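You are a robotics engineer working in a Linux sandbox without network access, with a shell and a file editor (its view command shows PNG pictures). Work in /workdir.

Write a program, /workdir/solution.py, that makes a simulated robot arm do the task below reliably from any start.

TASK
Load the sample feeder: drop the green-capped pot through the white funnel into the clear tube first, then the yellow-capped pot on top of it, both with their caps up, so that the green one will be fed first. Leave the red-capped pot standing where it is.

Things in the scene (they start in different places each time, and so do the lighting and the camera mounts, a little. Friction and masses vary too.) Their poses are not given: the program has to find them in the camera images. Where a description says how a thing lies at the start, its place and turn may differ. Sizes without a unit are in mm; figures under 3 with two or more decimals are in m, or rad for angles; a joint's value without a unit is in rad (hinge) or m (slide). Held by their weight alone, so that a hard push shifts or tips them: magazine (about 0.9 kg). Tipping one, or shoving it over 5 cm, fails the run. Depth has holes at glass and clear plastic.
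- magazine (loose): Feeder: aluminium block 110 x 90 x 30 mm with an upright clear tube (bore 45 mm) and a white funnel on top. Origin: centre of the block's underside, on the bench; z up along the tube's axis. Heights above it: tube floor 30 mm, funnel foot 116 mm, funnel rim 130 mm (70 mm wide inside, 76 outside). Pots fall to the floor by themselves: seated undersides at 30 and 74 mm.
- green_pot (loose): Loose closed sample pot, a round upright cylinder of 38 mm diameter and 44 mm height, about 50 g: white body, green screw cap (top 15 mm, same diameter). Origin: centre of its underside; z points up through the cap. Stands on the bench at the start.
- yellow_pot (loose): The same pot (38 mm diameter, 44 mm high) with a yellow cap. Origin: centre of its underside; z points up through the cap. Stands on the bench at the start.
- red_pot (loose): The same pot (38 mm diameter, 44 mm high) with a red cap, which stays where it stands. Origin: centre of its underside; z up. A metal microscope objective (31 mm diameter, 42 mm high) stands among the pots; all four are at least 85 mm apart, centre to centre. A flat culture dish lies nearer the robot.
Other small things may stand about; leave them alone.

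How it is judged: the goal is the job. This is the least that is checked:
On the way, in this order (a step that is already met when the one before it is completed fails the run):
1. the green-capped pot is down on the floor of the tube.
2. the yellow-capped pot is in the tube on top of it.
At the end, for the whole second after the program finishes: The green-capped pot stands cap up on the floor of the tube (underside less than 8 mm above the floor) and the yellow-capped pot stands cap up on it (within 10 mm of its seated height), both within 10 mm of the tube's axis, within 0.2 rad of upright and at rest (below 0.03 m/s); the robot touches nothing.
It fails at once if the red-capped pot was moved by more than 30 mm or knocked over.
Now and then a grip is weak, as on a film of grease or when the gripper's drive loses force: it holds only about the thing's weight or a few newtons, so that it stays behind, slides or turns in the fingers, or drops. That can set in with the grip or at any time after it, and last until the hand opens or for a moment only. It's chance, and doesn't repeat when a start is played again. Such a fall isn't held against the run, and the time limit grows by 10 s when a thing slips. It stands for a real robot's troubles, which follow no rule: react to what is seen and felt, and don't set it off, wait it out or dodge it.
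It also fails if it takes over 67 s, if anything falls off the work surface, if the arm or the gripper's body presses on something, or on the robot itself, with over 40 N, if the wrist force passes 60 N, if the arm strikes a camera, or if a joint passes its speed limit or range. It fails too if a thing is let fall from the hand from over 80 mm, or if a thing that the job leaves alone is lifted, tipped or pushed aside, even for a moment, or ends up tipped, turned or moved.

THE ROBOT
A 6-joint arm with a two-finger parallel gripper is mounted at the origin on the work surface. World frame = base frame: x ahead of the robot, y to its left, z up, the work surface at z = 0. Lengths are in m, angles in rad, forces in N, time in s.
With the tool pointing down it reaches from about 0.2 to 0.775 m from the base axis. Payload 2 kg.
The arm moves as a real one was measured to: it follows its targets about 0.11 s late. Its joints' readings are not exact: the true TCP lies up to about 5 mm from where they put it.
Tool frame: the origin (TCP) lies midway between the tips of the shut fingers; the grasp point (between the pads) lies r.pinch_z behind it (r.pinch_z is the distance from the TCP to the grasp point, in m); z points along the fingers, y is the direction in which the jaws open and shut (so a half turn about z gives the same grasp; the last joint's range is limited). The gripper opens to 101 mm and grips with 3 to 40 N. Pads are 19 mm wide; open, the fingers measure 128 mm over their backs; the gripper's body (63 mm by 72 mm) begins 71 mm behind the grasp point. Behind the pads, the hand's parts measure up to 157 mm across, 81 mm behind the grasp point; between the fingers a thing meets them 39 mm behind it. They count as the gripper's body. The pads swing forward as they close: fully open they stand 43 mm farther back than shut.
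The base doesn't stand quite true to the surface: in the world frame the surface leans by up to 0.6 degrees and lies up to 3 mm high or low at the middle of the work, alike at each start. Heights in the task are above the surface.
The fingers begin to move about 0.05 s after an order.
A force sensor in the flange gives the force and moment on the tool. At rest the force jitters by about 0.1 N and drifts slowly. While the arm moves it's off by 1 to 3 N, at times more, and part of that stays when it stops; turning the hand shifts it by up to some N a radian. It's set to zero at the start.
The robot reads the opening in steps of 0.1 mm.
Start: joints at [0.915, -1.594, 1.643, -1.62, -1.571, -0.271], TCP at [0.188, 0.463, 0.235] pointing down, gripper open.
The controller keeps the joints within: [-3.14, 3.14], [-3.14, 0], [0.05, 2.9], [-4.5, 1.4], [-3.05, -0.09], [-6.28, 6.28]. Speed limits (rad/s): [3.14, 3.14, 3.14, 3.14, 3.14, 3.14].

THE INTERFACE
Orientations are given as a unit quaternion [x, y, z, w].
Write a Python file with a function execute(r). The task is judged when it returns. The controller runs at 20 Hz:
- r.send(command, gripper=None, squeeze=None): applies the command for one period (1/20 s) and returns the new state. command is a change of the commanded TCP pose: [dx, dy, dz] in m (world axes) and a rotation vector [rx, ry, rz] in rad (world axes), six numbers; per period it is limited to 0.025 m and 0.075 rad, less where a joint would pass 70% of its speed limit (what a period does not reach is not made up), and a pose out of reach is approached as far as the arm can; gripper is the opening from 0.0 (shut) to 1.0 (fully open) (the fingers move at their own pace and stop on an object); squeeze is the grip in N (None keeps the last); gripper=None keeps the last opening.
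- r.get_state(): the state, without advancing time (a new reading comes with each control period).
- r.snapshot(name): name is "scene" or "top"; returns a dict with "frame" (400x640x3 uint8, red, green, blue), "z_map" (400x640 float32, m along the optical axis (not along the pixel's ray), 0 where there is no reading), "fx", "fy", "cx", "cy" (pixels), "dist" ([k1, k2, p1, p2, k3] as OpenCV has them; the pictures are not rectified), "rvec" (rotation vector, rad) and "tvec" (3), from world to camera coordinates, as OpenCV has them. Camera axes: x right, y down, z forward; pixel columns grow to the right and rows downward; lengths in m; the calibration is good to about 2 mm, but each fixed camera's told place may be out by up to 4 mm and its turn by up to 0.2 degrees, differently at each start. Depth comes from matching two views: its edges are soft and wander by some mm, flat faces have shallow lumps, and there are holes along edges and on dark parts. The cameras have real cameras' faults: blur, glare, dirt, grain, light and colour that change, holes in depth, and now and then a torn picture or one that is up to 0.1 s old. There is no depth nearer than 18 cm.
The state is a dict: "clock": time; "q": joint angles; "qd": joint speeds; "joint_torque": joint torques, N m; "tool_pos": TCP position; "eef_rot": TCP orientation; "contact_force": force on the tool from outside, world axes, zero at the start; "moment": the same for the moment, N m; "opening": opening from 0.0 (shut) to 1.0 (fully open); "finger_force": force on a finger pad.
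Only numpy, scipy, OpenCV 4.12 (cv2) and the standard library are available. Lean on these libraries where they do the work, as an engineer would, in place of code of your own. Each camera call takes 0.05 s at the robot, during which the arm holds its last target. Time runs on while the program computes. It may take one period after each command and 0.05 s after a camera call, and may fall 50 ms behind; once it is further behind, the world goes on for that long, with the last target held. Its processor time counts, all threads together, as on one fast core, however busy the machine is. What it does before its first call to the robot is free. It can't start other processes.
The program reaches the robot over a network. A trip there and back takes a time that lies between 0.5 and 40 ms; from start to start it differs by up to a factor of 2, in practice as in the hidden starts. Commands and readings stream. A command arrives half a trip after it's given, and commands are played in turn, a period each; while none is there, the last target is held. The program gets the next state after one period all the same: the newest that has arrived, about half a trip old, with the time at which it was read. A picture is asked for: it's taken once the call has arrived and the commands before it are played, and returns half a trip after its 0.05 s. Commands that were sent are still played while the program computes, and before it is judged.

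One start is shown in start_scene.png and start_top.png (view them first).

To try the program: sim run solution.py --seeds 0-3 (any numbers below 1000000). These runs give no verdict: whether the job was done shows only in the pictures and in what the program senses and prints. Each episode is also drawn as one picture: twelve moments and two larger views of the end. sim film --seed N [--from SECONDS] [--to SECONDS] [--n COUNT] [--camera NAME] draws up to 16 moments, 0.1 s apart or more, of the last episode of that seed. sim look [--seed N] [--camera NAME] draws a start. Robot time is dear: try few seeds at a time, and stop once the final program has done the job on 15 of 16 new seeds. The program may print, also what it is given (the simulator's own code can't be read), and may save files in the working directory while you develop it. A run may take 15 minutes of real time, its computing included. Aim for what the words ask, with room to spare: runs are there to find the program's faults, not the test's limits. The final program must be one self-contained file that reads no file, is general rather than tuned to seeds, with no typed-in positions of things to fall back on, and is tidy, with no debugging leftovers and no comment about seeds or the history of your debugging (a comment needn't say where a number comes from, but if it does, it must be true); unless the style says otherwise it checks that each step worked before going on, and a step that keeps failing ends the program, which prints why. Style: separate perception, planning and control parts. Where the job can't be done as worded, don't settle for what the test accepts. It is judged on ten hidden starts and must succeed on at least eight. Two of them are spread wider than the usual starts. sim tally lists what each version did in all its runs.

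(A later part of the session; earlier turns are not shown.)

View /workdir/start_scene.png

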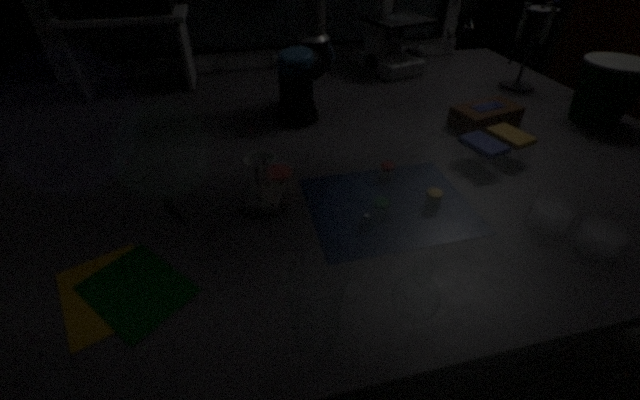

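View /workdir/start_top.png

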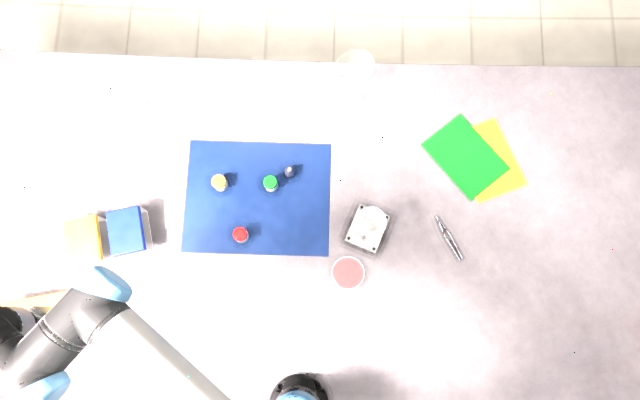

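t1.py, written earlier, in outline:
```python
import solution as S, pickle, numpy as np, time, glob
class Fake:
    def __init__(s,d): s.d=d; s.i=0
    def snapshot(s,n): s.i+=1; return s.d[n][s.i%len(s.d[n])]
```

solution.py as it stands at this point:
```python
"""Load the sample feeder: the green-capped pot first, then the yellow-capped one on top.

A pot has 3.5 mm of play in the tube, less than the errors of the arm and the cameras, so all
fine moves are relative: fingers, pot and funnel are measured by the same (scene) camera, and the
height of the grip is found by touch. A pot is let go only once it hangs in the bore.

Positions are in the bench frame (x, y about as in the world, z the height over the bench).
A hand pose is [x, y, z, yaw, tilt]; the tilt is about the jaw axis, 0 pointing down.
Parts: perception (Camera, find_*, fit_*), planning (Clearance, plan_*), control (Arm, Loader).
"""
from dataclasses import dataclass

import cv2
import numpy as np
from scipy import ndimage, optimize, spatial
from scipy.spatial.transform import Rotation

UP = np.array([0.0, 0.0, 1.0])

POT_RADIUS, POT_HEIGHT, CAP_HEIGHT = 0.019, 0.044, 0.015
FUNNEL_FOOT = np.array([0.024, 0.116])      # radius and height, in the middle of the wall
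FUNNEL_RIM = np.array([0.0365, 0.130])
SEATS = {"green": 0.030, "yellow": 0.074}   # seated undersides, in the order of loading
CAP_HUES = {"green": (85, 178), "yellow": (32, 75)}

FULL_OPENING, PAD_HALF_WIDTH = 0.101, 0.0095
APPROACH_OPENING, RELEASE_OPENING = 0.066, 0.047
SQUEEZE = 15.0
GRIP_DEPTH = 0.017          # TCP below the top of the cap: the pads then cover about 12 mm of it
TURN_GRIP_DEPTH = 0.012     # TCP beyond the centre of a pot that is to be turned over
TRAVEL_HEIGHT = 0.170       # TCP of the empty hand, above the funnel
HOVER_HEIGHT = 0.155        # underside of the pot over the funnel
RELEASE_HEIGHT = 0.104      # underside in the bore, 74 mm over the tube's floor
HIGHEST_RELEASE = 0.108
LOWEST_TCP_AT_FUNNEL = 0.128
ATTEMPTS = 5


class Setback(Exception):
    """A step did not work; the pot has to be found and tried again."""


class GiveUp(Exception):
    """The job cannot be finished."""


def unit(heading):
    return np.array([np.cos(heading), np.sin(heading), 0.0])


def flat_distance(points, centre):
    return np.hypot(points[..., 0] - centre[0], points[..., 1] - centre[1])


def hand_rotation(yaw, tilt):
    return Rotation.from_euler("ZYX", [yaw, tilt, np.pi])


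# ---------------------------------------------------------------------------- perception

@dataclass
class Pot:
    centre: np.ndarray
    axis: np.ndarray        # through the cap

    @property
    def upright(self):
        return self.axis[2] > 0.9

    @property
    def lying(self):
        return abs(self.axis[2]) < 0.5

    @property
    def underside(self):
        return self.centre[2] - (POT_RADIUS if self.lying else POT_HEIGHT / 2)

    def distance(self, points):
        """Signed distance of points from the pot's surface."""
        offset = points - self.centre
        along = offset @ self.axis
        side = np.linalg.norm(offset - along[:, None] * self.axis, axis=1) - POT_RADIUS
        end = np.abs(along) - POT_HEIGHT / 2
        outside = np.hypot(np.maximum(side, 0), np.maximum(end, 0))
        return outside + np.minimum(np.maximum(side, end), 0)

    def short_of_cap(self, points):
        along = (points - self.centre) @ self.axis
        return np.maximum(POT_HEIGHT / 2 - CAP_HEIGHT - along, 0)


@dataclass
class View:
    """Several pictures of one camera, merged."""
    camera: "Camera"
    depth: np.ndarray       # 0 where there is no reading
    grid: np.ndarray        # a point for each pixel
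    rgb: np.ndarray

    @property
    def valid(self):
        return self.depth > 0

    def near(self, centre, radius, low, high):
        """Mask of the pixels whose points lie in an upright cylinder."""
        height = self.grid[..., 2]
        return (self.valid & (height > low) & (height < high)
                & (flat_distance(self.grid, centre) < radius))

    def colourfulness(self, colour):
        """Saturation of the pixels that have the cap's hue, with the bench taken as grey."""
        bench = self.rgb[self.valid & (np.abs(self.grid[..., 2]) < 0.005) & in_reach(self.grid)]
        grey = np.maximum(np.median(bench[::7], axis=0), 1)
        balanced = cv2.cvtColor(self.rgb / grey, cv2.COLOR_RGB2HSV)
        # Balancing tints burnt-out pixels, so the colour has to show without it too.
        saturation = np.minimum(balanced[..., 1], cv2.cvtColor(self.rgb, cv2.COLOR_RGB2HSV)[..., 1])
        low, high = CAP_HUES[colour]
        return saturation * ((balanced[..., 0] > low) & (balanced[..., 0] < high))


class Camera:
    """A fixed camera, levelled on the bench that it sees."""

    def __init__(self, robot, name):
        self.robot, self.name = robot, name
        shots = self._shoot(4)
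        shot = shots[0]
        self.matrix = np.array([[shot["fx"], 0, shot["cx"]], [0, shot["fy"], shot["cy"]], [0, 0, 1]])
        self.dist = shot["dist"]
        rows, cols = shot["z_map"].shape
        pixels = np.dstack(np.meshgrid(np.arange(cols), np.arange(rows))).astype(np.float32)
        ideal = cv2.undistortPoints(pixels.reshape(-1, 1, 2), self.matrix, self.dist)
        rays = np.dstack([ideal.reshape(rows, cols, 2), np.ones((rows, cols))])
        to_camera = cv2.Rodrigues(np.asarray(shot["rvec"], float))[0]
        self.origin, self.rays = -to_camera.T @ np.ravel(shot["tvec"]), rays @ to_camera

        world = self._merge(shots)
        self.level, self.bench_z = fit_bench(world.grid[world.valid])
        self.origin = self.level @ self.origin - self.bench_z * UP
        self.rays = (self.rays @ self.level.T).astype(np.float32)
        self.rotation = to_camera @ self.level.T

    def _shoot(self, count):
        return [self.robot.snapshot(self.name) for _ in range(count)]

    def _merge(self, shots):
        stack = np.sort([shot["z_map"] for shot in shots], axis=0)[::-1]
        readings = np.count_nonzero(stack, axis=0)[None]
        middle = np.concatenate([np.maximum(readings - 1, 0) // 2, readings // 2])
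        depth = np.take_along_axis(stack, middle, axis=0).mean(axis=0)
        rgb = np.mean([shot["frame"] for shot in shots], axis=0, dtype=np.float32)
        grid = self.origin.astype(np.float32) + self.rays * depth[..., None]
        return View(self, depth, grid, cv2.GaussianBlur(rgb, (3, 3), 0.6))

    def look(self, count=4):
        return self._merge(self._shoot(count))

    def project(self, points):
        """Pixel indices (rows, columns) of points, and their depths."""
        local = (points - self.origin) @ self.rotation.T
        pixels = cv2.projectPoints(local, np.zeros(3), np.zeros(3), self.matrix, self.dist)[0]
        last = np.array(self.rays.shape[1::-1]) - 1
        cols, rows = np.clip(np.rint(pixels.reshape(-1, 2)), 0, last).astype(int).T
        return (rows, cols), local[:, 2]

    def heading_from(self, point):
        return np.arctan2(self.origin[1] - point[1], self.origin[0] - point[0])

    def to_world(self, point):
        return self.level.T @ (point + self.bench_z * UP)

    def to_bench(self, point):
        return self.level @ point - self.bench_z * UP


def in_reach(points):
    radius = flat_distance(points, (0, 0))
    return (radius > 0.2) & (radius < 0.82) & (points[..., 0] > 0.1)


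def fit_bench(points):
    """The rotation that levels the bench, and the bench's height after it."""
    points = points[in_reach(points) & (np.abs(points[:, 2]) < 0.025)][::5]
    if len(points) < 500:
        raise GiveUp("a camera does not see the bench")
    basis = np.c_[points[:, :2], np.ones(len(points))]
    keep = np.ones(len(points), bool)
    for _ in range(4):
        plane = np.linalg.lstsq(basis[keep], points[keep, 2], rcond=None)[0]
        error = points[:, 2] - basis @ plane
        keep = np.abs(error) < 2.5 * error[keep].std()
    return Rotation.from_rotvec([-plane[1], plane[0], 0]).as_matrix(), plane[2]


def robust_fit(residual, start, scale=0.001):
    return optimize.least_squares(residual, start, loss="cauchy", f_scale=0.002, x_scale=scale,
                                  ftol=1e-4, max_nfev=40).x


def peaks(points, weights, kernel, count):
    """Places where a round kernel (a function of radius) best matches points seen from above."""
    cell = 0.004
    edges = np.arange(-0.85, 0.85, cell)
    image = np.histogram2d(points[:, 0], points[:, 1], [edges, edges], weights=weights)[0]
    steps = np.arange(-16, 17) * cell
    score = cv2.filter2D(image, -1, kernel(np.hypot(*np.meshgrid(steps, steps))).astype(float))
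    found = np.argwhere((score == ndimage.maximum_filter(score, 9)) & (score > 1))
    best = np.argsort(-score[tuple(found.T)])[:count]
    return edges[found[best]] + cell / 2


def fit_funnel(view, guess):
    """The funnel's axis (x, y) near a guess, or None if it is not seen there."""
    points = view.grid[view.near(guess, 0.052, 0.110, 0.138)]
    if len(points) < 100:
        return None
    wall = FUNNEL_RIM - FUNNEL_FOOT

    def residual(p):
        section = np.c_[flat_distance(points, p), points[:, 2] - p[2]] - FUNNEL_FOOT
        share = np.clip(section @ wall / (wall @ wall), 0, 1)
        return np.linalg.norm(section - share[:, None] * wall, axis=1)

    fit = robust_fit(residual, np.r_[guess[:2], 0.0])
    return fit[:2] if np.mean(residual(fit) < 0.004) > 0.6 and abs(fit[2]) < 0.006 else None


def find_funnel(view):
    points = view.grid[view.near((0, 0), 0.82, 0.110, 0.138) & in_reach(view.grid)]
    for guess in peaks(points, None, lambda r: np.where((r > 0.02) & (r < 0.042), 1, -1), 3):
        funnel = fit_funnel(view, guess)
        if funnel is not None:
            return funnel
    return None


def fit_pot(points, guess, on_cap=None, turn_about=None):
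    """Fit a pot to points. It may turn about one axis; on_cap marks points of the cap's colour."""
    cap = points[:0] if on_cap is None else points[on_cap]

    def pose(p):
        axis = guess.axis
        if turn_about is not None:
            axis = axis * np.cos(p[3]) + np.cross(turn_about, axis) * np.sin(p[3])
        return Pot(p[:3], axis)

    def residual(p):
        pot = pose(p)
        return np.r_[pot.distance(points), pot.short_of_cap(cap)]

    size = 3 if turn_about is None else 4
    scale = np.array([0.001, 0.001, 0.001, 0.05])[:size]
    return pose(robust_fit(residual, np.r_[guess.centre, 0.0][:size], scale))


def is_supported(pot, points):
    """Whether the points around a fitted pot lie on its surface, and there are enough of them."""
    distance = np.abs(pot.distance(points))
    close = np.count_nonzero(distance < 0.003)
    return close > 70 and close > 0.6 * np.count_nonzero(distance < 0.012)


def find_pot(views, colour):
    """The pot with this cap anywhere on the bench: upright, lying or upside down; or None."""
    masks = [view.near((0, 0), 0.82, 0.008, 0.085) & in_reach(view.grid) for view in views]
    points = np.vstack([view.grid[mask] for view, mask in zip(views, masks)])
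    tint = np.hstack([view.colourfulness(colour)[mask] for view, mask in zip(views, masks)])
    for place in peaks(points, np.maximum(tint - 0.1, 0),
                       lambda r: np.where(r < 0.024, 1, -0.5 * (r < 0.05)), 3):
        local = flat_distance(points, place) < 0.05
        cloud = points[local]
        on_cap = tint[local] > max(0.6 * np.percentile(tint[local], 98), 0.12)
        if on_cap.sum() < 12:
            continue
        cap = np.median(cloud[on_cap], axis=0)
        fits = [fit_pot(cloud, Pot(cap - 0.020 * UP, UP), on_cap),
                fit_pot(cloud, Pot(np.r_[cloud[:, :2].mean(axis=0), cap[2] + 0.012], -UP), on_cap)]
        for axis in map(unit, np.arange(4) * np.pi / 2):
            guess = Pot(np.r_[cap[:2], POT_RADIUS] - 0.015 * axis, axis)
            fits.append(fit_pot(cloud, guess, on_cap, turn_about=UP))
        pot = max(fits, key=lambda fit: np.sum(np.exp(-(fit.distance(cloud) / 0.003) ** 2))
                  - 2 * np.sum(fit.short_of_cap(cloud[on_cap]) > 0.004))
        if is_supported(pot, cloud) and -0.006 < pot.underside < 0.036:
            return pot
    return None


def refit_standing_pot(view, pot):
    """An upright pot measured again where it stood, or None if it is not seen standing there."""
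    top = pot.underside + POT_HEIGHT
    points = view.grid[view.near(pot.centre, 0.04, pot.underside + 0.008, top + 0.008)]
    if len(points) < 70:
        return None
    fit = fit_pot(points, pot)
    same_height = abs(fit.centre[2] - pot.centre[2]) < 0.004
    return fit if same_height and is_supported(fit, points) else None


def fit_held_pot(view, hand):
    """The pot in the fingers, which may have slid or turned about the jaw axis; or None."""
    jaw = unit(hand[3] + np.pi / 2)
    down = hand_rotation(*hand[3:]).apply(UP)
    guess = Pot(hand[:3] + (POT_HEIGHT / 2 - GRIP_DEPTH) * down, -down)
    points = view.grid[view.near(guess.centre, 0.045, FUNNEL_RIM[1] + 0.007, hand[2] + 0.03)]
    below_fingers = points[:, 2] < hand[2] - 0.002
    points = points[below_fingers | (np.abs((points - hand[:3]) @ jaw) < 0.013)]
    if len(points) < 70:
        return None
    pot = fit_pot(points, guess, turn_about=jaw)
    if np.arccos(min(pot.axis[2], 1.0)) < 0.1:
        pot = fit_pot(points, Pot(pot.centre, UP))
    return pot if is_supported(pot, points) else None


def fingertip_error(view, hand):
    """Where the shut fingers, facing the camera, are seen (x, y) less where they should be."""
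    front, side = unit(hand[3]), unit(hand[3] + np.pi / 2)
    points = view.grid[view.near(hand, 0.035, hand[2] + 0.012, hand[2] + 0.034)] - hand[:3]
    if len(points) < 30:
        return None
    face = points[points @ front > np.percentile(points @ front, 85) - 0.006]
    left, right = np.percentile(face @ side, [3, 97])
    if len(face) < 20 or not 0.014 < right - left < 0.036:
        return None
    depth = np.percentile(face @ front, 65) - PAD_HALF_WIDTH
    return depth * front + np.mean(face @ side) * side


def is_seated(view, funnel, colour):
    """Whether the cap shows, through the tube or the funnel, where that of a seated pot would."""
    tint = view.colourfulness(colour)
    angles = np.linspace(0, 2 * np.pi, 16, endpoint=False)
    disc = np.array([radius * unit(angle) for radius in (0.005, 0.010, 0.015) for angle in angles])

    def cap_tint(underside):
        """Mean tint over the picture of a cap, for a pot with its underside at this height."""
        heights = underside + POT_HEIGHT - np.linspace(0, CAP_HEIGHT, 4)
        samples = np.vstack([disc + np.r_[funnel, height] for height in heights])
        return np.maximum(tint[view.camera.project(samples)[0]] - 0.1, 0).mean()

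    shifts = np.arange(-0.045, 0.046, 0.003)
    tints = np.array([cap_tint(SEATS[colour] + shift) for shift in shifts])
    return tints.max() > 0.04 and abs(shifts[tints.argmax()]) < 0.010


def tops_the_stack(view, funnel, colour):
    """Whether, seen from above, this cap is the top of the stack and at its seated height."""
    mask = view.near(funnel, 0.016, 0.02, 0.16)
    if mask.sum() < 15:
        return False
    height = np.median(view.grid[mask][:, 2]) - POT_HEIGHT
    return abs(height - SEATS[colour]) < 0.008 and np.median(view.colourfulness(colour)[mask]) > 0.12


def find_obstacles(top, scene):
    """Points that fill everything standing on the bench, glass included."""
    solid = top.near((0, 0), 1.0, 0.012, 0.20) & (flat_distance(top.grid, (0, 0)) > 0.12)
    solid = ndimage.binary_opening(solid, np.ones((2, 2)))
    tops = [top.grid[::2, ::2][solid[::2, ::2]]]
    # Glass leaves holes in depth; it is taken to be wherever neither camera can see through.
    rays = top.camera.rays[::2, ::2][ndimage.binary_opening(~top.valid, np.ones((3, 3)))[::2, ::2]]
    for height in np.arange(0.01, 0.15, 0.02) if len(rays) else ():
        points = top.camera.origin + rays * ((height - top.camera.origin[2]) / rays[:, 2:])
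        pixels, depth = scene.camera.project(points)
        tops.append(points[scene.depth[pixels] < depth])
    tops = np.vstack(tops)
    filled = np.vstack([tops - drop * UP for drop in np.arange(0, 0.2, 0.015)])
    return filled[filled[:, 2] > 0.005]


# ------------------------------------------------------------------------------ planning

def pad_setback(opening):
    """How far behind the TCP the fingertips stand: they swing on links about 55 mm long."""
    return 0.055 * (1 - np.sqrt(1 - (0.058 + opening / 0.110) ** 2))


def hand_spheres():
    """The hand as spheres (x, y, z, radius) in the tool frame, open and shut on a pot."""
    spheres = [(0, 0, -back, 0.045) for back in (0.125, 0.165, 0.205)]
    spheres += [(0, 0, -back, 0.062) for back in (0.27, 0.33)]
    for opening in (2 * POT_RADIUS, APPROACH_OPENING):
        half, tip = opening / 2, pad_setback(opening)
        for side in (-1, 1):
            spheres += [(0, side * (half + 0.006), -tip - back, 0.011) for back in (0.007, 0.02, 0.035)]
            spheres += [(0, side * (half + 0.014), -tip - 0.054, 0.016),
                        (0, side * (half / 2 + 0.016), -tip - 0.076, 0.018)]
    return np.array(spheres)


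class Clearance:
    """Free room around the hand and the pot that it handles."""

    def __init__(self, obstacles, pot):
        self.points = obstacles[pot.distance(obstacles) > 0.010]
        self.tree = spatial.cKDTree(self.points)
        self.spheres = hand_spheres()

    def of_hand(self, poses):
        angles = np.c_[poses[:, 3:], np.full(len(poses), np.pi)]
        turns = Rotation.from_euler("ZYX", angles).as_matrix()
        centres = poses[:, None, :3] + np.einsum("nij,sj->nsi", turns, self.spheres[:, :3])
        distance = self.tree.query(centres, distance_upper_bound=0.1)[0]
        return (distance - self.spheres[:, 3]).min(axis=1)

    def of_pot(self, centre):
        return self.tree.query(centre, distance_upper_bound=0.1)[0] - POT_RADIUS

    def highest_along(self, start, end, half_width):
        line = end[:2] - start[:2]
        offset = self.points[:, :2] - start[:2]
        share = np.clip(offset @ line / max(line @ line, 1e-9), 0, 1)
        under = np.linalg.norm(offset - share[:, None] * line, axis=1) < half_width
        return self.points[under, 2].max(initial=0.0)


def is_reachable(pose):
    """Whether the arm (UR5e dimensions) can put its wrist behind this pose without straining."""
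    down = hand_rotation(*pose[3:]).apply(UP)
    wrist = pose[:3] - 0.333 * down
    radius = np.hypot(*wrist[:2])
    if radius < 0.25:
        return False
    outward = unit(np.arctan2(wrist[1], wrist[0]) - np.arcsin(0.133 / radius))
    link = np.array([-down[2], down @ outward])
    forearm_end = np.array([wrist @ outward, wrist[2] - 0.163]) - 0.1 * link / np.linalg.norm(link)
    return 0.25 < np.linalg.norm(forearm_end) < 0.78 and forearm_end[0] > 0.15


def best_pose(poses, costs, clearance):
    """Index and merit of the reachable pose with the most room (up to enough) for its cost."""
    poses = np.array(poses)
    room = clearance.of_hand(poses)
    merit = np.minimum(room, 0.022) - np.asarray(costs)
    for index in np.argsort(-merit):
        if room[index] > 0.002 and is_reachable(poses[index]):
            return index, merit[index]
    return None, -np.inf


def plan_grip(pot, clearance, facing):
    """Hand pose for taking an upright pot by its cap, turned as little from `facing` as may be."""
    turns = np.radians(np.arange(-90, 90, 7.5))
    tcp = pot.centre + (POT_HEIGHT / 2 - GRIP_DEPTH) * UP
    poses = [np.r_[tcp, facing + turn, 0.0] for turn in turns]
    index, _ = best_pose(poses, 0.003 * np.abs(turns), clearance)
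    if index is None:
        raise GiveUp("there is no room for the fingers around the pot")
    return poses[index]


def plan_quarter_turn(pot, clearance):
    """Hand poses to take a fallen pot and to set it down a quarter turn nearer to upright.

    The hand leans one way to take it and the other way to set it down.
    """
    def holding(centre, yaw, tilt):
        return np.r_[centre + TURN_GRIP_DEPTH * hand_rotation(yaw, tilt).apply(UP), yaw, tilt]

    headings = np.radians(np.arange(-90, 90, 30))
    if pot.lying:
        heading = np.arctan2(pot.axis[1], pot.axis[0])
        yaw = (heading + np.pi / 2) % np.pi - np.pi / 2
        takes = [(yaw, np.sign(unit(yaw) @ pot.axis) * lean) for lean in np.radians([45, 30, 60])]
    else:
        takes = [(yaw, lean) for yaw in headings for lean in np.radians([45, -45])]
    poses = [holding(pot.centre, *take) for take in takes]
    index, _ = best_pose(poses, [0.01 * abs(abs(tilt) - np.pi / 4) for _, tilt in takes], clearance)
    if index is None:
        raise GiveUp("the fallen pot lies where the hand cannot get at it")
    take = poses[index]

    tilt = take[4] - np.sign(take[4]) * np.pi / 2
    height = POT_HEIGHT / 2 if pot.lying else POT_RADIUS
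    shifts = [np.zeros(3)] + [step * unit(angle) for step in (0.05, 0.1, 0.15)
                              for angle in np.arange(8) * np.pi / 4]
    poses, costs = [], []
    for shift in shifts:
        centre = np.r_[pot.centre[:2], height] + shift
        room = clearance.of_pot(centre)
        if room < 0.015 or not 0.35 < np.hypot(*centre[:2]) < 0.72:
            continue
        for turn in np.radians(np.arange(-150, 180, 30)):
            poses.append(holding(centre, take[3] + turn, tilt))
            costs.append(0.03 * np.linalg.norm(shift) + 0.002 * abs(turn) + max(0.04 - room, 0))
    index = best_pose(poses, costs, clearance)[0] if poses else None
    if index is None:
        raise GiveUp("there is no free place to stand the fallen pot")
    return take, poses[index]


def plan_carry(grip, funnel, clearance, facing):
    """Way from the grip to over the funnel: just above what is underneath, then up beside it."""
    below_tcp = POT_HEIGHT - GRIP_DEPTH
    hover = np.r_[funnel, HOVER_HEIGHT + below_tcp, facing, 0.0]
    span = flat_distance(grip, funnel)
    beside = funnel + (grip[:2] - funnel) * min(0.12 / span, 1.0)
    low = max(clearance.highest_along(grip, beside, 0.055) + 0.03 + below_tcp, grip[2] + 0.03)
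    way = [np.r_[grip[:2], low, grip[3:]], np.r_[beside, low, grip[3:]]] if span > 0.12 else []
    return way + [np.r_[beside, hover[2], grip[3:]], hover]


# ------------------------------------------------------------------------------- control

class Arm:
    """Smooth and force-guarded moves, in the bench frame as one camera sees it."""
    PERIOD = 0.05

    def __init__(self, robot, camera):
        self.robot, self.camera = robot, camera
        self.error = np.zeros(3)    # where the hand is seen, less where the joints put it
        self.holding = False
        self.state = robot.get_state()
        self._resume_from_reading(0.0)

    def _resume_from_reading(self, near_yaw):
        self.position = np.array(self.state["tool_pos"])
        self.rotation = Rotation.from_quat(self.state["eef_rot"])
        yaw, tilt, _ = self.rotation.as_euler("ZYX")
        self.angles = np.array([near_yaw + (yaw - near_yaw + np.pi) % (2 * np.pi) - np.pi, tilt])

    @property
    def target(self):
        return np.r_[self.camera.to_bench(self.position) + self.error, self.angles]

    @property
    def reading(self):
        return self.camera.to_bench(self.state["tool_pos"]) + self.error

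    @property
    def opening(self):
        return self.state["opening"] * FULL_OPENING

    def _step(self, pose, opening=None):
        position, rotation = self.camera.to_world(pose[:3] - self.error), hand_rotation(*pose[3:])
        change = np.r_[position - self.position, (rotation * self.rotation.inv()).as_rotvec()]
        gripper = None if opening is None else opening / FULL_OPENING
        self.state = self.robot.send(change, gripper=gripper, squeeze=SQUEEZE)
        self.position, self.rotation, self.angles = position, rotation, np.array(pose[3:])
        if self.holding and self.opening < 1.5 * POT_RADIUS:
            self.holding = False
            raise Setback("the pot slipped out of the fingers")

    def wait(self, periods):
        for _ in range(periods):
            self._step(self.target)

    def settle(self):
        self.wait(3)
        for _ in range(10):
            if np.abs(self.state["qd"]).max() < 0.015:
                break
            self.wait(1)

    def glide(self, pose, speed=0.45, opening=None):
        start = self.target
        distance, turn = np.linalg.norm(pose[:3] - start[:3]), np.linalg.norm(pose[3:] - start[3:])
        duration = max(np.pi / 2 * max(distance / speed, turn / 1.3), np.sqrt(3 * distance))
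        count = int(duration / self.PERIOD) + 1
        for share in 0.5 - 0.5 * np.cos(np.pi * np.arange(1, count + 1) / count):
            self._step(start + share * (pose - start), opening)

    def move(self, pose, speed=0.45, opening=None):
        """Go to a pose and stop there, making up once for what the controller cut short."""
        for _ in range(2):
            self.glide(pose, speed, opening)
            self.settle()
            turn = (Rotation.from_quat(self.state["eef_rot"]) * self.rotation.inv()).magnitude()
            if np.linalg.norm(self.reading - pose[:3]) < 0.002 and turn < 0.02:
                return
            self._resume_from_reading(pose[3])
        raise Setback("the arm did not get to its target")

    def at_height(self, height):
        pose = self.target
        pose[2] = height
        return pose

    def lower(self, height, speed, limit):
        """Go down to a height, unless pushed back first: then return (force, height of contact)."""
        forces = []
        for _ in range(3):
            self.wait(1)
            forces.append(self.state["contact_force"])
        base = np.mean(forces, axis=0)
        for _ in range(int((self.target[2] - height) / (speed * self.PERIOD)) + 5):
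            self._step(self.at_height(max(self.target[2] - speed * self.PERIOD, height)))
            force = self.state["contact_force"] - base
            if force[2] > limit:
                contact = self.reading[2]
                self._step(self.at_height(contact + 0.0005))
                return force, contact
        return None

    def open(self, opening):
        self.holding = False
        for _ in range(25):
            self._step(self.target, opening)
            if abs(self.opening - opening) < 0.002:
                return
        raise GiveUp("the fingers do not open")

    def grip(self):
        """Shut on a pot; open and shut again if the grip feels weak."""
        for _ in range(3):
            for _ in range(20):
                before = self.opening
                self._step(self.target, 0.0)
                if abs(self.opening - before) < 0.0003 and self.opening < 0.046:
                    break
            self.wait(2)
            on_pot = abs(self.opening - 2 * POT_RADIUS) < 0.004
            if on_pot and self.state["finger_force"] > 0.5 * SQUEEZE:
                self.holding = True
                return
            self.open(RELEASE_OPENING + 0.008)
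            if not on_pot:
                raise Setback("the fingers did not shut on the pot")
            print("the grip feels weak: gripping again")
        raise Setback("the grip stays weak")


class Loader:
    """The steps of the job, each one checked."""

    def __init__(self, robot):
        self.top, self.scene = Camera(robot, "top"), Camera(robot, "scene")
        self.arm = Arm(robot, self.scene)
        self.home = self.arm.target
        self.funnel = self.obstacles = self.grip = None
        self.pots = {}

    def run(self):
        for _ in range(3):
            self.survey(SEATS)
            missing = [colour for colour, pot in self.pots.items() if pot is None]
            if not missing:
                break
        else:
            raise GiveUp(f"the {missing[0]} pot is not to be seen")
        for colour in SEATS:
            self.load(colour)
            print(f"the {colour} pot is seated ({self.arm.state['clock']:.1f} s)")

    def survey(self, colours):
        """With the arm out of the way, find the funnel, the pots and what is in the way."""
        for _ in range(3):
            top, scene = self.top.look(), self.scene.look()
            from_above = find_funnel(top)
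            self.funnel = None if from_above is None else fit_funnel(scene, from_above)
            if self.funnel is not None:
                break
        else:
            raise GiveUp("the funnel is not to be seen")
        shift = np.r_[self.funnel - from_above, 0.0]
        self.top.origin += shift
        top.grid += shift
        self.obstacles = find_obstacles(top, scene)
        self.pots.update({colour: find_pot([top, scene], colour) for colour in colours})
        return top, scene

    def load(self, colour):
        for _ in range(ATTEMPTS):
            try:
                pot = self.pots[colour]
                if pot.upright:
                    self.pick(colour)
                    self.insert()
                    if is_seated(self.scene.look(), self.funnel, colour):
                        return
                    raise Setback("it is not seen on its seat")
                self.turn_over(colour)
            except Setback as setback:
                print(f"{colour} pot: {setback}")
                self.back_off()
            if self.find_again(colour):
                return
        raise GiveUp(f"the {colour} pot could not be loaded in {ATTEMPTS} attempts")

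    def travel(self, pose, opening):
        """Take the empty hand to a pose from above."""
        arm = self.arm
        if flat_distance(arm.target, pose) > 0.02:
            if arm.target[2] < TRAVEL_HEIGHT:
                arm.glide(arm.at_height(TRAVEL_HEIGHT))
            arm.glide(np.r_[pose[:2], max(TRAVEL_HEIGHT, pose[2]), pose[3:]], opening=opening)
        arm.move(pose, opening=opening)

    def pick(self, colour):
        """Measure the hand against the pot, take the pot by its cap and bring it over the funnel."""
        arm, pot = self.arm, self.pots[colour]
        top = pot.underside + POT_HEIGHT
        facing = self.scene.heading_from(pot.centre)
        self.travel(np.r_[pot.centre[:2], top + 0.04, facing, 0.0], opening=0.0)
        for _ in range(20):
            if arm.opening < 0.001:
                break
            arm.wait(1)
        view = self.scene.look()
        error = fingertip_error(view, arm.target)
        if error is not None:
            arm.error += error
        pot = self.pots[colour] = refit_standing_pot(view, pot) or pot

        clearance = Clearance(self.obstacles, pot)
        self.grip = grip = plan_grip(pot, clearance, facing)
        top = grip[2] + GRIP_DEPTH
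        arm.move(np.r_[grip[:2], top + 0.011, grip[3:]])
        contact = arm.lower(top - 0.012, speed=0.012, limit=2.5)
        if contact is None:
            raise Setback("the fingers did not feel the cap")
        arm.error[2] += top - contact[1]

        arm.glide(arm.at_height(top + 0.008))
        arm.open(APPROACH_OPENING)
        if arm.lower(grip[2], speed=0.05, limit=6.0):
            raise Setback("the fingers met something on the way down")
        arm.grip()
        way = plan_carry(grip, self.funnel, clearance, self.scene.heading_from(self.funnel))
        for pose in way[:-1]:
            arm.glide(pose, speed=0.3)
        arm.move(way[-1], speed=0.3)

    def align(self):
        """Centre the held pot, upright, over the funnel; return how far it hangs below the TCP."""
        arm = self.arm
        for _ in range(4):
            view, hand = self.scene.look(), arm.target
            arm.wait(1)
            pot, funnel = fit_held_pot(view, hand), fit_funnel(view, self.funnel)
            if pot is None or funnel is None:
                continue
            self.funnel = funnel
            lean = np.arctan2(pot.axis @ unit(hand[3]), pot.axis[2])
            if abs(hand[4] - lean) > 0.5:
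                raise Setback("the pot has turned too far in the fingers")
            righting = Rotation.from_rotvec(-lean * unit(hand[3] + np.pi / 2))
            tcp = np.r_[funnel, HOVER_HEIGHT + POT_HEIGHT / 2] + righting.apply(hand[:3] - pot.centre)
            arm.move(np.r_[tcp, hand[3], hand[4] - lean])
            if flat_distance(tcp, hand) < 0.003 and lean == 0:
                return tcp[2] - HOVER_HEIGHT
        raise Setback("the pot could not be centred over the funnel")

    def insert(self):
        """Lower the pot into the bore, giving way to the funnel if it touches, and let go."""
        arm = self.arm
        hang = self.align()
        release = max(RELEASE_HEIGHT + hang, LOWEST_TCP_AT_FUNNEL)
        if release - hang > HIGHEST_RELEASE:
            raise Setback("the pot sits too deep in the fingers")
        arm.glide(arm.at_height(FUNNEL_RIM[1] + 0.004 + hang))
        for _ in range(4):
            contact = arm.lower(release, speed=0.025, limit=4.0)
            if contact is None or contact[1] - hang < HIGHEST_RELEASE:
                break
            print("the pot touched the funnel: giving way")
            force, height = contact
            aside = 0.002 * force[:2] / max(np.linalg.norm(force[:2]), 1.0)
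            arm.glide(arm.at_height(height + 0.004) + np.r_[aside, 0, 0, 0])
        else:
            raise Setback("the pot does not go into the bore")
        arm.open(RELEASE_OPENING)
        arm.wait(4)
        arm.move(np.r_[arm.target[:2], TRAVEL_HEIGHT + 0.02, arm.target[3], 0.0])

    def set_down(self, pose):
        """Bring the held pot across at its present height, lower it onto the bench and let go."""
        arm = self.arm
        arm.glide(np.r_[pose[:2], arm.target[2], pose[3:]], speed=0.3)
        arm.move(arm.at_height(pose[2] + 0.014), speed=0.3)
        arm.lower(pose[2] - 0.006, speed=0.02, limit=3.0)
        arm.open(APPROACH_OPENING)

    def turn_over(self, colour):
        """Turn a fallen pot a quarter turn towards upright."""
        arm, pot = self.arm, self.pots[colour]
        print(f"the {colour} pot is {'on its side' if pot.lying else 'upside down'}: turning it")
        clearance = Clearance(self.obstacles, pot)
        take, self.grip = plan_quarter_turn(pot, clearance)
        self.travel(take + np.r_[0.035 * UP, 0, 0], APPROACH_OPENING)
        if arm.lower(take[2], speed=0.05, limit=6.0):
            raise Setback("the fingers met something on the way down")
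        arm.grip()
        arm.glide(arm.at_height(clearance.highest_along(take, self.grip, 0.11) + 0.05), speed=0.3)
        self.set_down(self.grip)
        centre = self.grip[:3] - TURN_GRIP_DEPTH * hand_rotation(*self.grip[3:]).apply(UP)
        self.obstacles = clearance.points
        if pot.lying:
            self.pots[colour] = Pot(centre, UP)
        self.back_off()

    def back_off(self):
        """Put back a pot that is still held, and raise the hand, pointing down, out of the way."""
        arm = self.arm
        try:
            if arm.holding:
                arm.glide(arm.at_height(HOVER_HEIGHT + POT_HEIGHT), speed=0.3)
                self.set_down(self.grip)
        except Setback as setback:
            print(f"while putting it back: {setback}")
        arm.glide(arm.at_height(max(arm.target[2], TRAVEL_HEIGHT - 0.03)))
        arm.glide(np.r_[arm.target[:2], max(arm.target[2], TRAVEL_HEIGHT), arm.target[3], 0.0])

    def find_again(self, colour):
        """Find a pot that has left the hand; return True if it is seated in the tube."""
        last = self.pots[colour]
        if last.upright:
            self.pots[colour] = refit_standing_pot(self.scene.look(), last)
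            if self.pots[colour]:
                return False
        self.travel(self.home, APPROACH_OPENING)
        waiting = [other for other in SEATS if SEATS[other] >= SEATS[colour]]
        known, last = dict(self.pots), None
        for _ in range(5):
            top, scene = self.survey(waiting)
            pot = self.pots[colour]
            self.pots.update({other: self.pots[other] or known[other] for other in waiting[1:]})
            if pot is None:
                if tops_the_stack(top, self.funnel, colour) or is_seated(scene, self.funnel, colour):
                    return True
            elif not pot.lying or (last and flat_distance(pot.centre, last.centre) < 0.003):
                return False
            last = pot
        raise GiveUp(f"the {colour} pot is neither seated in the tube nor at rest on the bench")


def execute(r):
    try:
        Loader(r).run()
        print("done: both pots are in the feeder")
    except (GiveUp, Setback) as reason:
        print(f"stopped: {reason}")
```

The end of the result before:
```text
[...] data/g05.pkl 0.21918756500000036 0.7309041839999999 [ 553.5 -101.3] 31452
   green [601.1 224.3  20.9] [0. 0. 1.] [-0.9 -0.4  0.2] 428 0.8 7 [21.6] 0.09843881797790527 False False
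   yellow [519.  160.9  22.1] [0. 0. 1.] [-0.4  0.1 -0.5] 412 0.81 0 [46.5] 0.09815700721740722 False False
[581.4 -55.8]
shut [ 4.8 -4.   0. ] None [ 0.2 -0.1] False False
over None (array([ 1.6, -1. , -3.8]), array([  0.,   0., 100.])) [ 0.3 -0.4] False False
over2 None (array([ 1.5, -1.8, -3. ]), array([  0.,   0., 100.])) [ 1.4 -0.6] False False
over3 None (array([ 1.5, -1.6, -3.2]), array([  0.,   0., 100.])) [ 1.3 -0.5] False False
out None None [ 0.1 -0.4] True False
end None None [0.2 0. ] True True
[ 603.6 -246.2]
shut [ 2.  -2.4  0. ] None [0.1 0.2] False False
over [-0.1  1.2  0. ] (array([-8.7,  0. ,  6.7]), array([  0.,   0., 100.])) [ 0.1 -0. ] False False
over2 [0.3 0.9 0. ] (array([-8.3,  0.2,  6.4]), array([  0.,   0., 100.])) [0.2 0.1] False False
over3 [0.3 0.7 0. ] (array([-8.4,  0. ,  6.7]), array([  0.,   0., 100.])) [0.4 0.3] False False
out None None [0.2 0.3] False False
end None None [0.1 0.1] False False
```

```bash
cd /workdir; cat > t2.py <<'E'
from t1 import *; import cv2
ims=[]
for f in sorted(glob.glob('data/g*.pkl'))[:4]:
    L=S.Loader(Fake(ld(f))); L.survey(S.SEATS); im=np.zeros((500,700,3),'u1')
    P=L.obstacles; P=P[np.argsort(P[:,2])]; col=cv2.applyColorMap((P[:,2]/.2*255).astype('u1')[:,None],cv2.COLORMAP_TURBO)[:,0]
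    for p,c in zip(P,col): cv2.circle(im,(int(400-p[1]*600),int(600-p[0]*600)),1,c.tolist(),-1)
    for p in L.pots.values(): cv2.circle(im,(int(400-p.centre[1]*600),int(600-p.centre[0]*600)),17,(255,255,255))
    ims.append(im)
cv2.imwrite('a.png',np.vstack([np.hstack(ims[:2]),np.hstack(ims[2:])]))
t=cv2.imread('start_top.png')[...,::-1]; s=cv2.imread('start_scene.png')[...,::-1]
for im,pts in((t,[(219,182),(270,183),(240,234),(300,290),(450,300)]),(s,[(435,193),(381,203),(387,167),(300,270)])):
    print([im[y-2:y+3,x-3:x+4].mean((0,1)) for x,y in pts])
E
python3 t2.py
```

View /workdir/a.png

```text
[array([255. , 255. , 203.3]), array([139. , 255. , 164.1]), array([255. , 139.1, 135.9]), array([255., 255., 255.]), array([255. , 254.6, 254.9])]
[array([48.8, 44.5, 34. ]), array([18.9, 26.7, 22.5]), array([24.9, 15.4, 15.5]), array([16. , 15.5, 15.9])]
```

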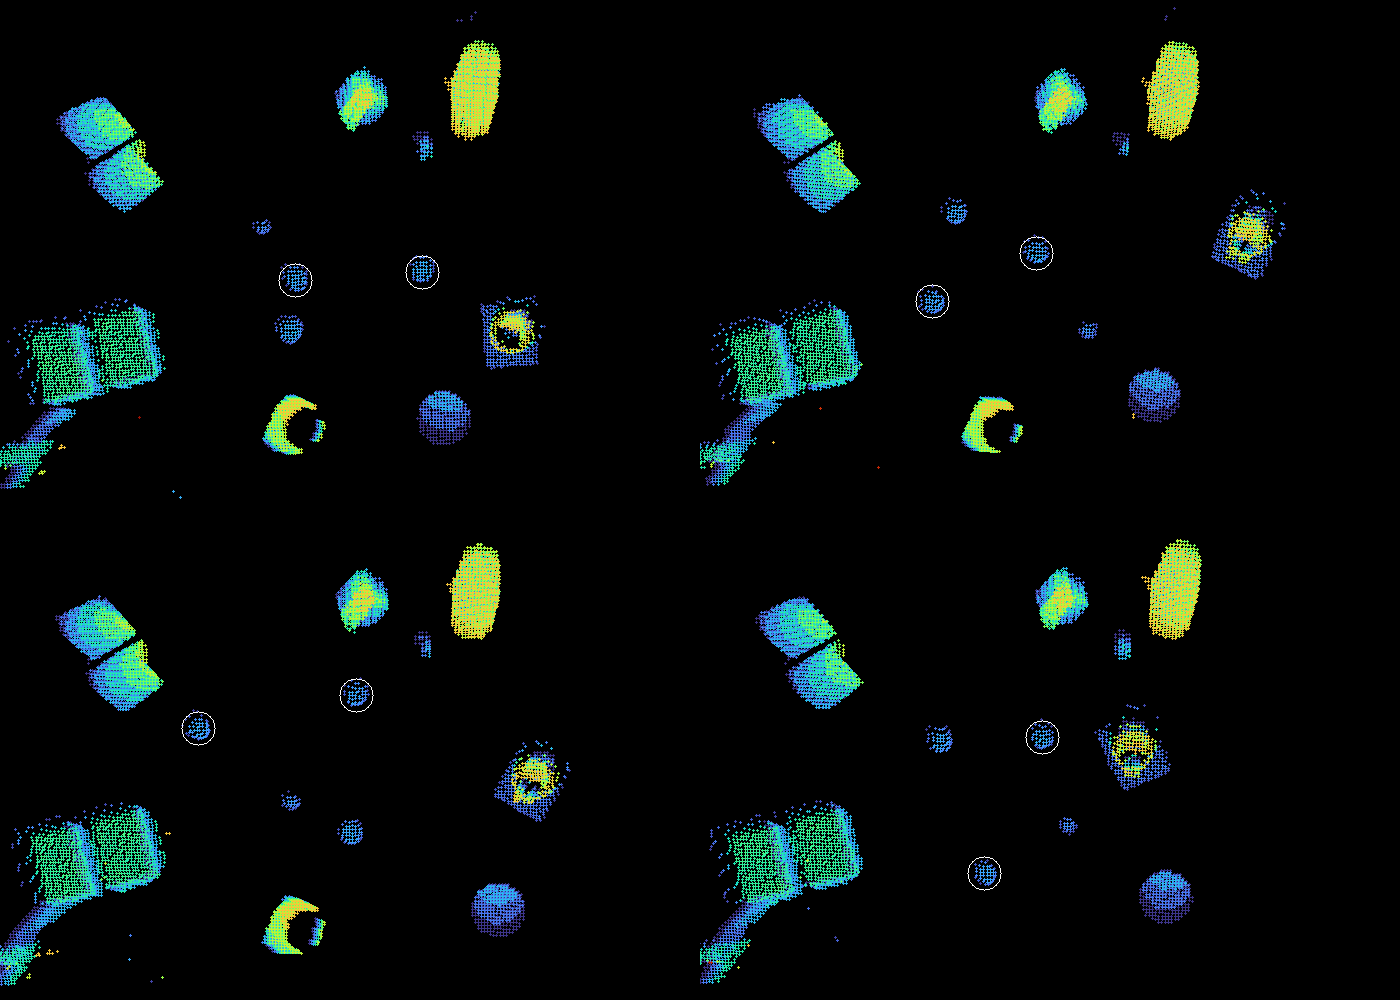

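```bash
cd /workdir; python3 - <<'E'
s=open('solution.py').read()
s=s.replace("""    tops = np.vstack(tops)
""","""    tops = np.vstack(tops)
    tops = tops[spatial.cKDTree(tops).query(tops, k=4)[0][:, -1] < 0.012]   # no lone specks
""")
s=s.replace("lambda r: np.where(r < 0.024, 1, -0.5 * (r < 0.05)), 3)","lambda r: np.where(r < 0.026, 1, -1 * (r < 0.055)), 4)")
s=s.replace("""        arm.grip()
        way =""","""        arm.grip()
        self.obstacles = clearance.points
        way =""")
open('solution.py','w').write(s)
E
cat > harness.py <<'E'

# ---- development harness
import pickle, os
np.set_printoptions(precision=1,suppress=True)
_exec=execute
def execute(r):
    G=globals(); clk=lambda:'%.1f'%r.get_state()['clock']; shots=[]
    def wrap(n,fmt):
        f=G[n]
        def g(*a,**k):
            o=f(*a,**k); print('  ',clk(),n,None if o is None else fmt(o,a)); return o
        G[n]=g
    wrap('fingertip_error',lambda o,a:o[:2]*1e3)
    wrap('fit_held_pot',lambda o,a:('in hand',(o.centre-a[1][:3])*1e3,'off funnel',(o.centre[:2]-fit_funnel(a[0],a[1][:2]))*1e3,o.axis*100))
    wrap('find_pot',lambda o,a:(a[1],o.centre*1e3,o.axis*100))
    wrap('refit_standing_pot',lambda o,a:(o.centre-a[1].centre)*1e3)
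    wrap('is_seated',lambda o,a:o); wrap('tops_the_stack',lambda o,a:o)
    wrap('plan_grip',lambda o,a:(round(np.degrees(o[3]-a[2])),a[1].of_hand(o[None])*1e3))
    wrap('plan_quarter_turn',lambda o,a:[(x[:3]*1e3,np.degrees(x[3:])) for x in o])
    lo=Arm.lower
    def lower(s,h,speed,limit):
        o=lo(s,h,speed,limit)
        if o: print('  ',clk(),'contact',o[0],'%.1f above goal'%((o[1]-h)*1e3))
        return o
    Arm.lower=lower
    sh=Camera._shoot
    def shoot(s,n):
        o=sh(s,n); shots.append((s.name,r.get_state(),o)); return o
    Camera._shoot=shoot
    if 'fault' in G: fault(r)
    _exec(r); print('end',clk())
    tag='%d'%(abs(shots[0][2][0]['tvec'][0])*1e6); print('tag',tag)
    for i,x in enumerate(shots): pickle.dump(x,open('data/r%s_%02d.pkl'%(tag,i),'wb'))
E
cat solution.py harness.py > dev.py; sim run dev.py --seeds 0-3
```

```text
seed 0: ran (33.42 s, 0.43 s of it while the program computed)
  peaks (forces smoothed over 0.04 s; joint_speed as a share of its limit): {'wrist_N': 11.21, 'joint_speed': 0.52}
  printed:
       1.5 find_pot ('green', array([673.5,  73.5,  21.4]), array([  0.,   0., 100.]))
       1.6 find_pot ('yellow', array([618.3, 335.7,  21.4]), array([  0.,   0., 100.]))
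       4.9 fingertip_error [-0.3 -1.9]
       4.9 refit_standing_pot [-0.6 -0.6  0.4]
       4.9 plan_grip (0, array([80.1]))
       7.3 contact [-2.4  0.8  7.2] 4.8 above goal
       13.0 fit_held_pot ('in hand', array([-1.5, -1.2, -5.3]), 'off funnel', array([-2. , -1.2]), array([  0.,   0., 100.]))
       16.5 is_seated True
    the green pot is seated (16.2 s)
       19.6 fingertip_error [0.1 0.5]
       19.6 refit_standing_pot [-1.2 -1.2  0.2]
       19.6 plan_grip (0, array([37.5]))
       21.5 contact [-1.7 -0.5  7.3] 11.5 above goal
       28.7 fit_held_pot ('in hand', array([-2.4, -1.8, -5.7]), 'off funnel', array([-2.5, -1.6]), array([  0.,   0., 100.]))
       32.1 is_seated True
    the yellow pot is seated (31.8 s)
    done: both pots are in the feeder
    end 32.1
    tag 43737
seed 1: ran (29.33 s, 0.28 s of it while the program computed)
  peaks (forces smoothed over 0.04 s; joint_speed as a share of its limit): {'wrist_N': 21.08, 'joint_speed': 0.35}
  printed:
       1.5 find_pot ('green', array([377.1, 191.6,  20.9]), array([  0.,   0., 100.]))
       1.6 find_pot ('yellow', array([604.6,  94.6,  21.5]), array([  0.,   0., 100.]))
       4.7 fingertip_error [ 5.  -1.3]
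       4.7 refit_standing_pot [-0.8 -0.6  0.6]
       4.7 plan_grip (0, array([inf]))
       6.6 contact [-2.3 -0.7 12.5] 10.9 above goal
       12.2 fit_held_pot ('in hand', array([-0.6, -0.4, -6. ]), 'off funnel', array([-1.2, -0.1]), array([  0.,   0., 100.]))
       15.8 is_seated True
    the green pot is seated (15.4 s)
       17.6 fingertip_error [-0.9  0.2]
       17.6 refit_standing_pot [-0.5 -0.1  0.3]
       17.6 plan_grip (0, array([53.9]))
       19.5 contact [-1.9 -0.4  9.3] 11.1 above goal
       24.4 fit_held_pot ('in hand', array([-0.6, -0.3, -7. ]), 'off funnel', array([-0.7, -0.4]), array([  0.,   0., 100.]))
       28.0 is_seated True
    the yellow pot is seated (27.7 s)
    done: both pots are in the feeder
    end 28.0
    tag 22026
seed 2: ran (32.12 s, 0.4 s of it while the program computed)
  peaks (forces smoothed over 0.04 s; joint_speed as a share of its limit): {'wrist_N': 13.99, 'joint_speed': 0.5}
  printed:
       1.5 find_pot ('green', array([497. , 280.2,  21.1]), array([  0.,   0., 100.]))
       1.6 find_pot ('yellow', array([577.7, 105.4,  21.8]), array([  0.,   0., 100.]))
       4.9 fingertip_error [2.2 0. ]
       4.9 refit_standing_pot [-0.9 -1.1  0.6]
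       4.9 plan_grip (0, array([inf]))
       6.9 contact [-0.3 -1.2  9. ] 9.6 above goal
       13.8 fit_held_pot ('in hand', array([-1.1, -0.1, -6.7]), 'off funnel', array([-1.3,  0.1]), array([  0.,   0., 100.]))
       17.3 is_seated True
    the green pot is seated (17.0 s)
       19.7 fingertip_error [-0.1  1.5]
       19.7 refit_standing_pot [-0.8 -0.7  0.3]
       19.7 plan_grip (0, array([85.7]))
       21.5 contact [-0.9  0.2  9.2] 12.1 above goal
       27.3 fit_held_pot ('in hand', array([-0.6, -1.8, -6.4]), 'off funnel', array([-0.9, -1.9]), array([  0.,   0., 100.]))
       30.8 is_seated True
    the yellow pot is seated (30.5 s)
    done: both pots are in the feeder
    end 30.8
    tag 9005
seed 3: ran (36.58 s, 0.38 s of it while the program computed)
  peaks (forces smoothed over 0.04 s; joint_speed as a share of its limit): {'wrist_N': 17.17, 'joint_speed': 0.56}
  printed:
       1.5 find_pot ('green', array([546.3, -37. ,  22.6]), array([  0.,   0., 100.]))
       1.6 find_pot ('yellow', array([533.6, 174.3,  21.1]), array([  0.,   0., 100.]))
       4.9 fingertip_error [ 1.6 -1.3]
       4.9 refit_standing_pot [-0.5  0.   0. ]
       4.9 plan_grip (0, array([70.8]))
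       6.9 contact [-3.1  1.  12.1] 9.9 above goal
       11.9 fit_held_pot ('in hand', array([ 1. , -0.3, -6.3]), 'off funnel', array([ 0.8, -0.4]), array([  0.,   0., 100.]))
       15.3 is_seated True
    the green pot is seated (15.0 s)
       17.8 fingertip_error [-0.9  0.3]
       17.8 refit_standing_pot [-0.8 -0.3  0.1]
       17.8 plan_grip (0, array([46.2]))
       19.4 contact [-3.2  0.2  9.3] 13.8 above goal
    yellow pot: the pot slipped out of the fingers
       23.0 refit_standing_pot [0.8 0.6 0.2]
       24.1 fingertip_error [ 0.2 -0.1]
       24.1 refit_standing_pot [ 0.  -0.3 -0.2]
       24.1 plan_grip (0, array([46.7]))
       25.9 contact [-1.7 -0.7 10.1] 12.0 above goal
       31.8 fit_held_pot ('in hand', array([-1. , -0.4, -4.6]), 'off funnel', array([-1.2, -0.3]), array([  0.,   0., 100.]))
       35.3 is_seated True
    the yellow pot is seated (35.0 s)
    done: both pots are in the feeder
    end 35.3
    tag 39466
seed 0 drawn, picture: /workdir/pics/film_13_0.png
seed 1 drawn, picture: /workdir/pics/film_13_1.png
seed 2 drawn, picture: /workdir/pics/film_13_2.png
seed 3 drawn, picture: /workdir/pics/film_13_3.png
4 run
```

View /workdir/pics/film_13_3.png

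```bash
cd /workdir; sim tally
```

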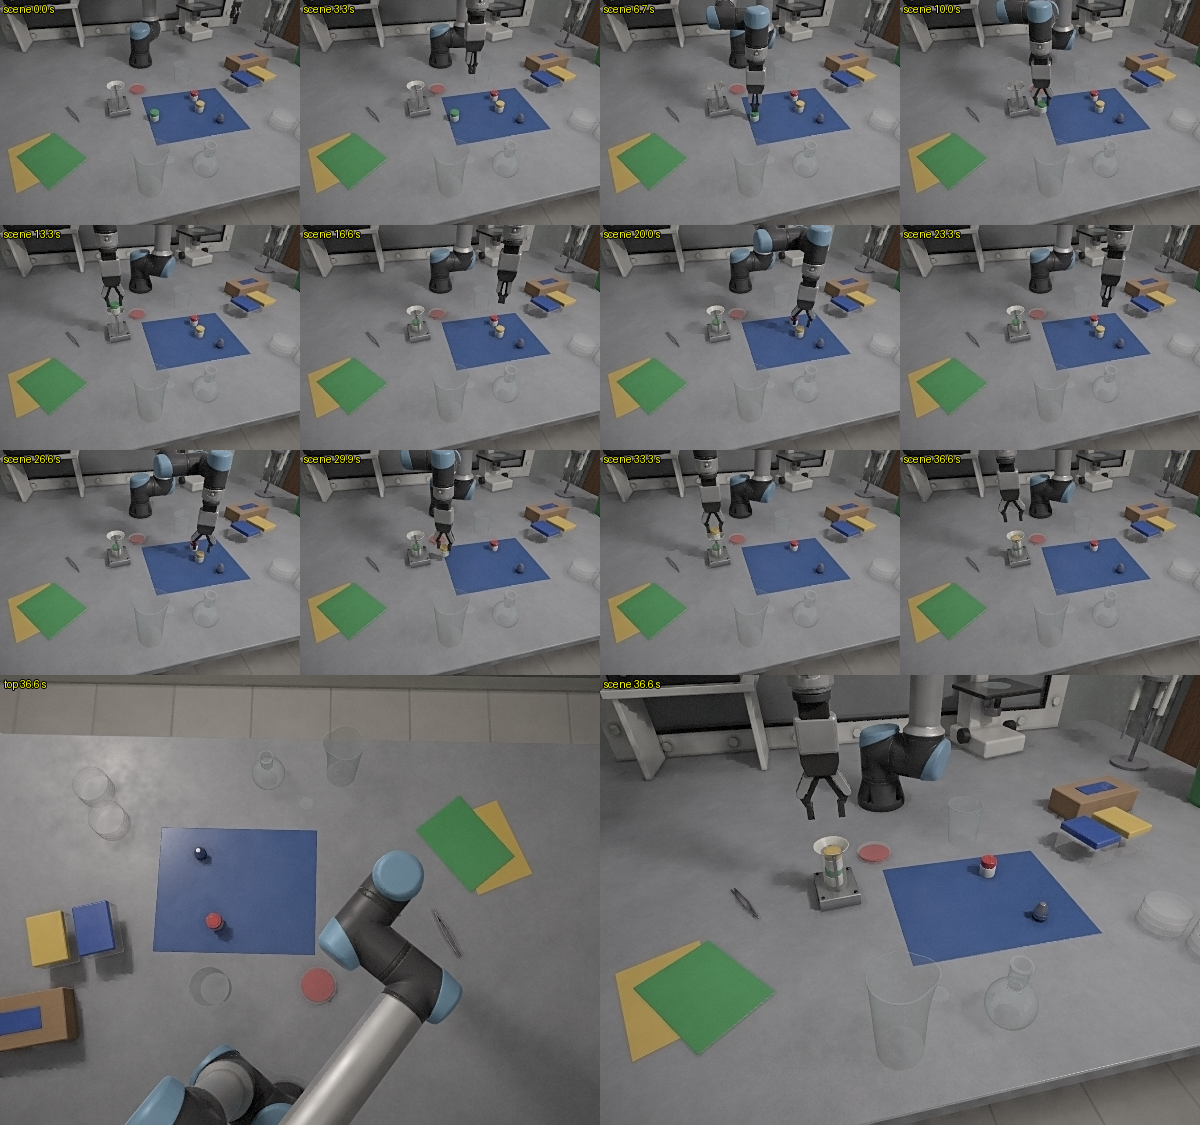

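```text
version 1, grab.py: 6 runs, on seeds 0-5; peak wrist force 0 N, highest fall 0 mm, largest shift of a thing to be left alone 0 mm
version 2, ex.py: 1 runs, on seeds 0; peak wrist force 9 N, highest fall 0 mm, largest shift of a thing to be left alone 0 mm
version 3, ex.py: 2 runs, on seeds 1-2; peak wrist force 19 N, highest fall 56 mm, largest shift of a thing to be left alone 0 mm
version 4, dev.py: 4 runs, on seeds 0-3; peak wrist force 21 N, highest fall 56 mm, largest shift of a thing to be left alone 0 mm
The program as it stands hasn't run.
```

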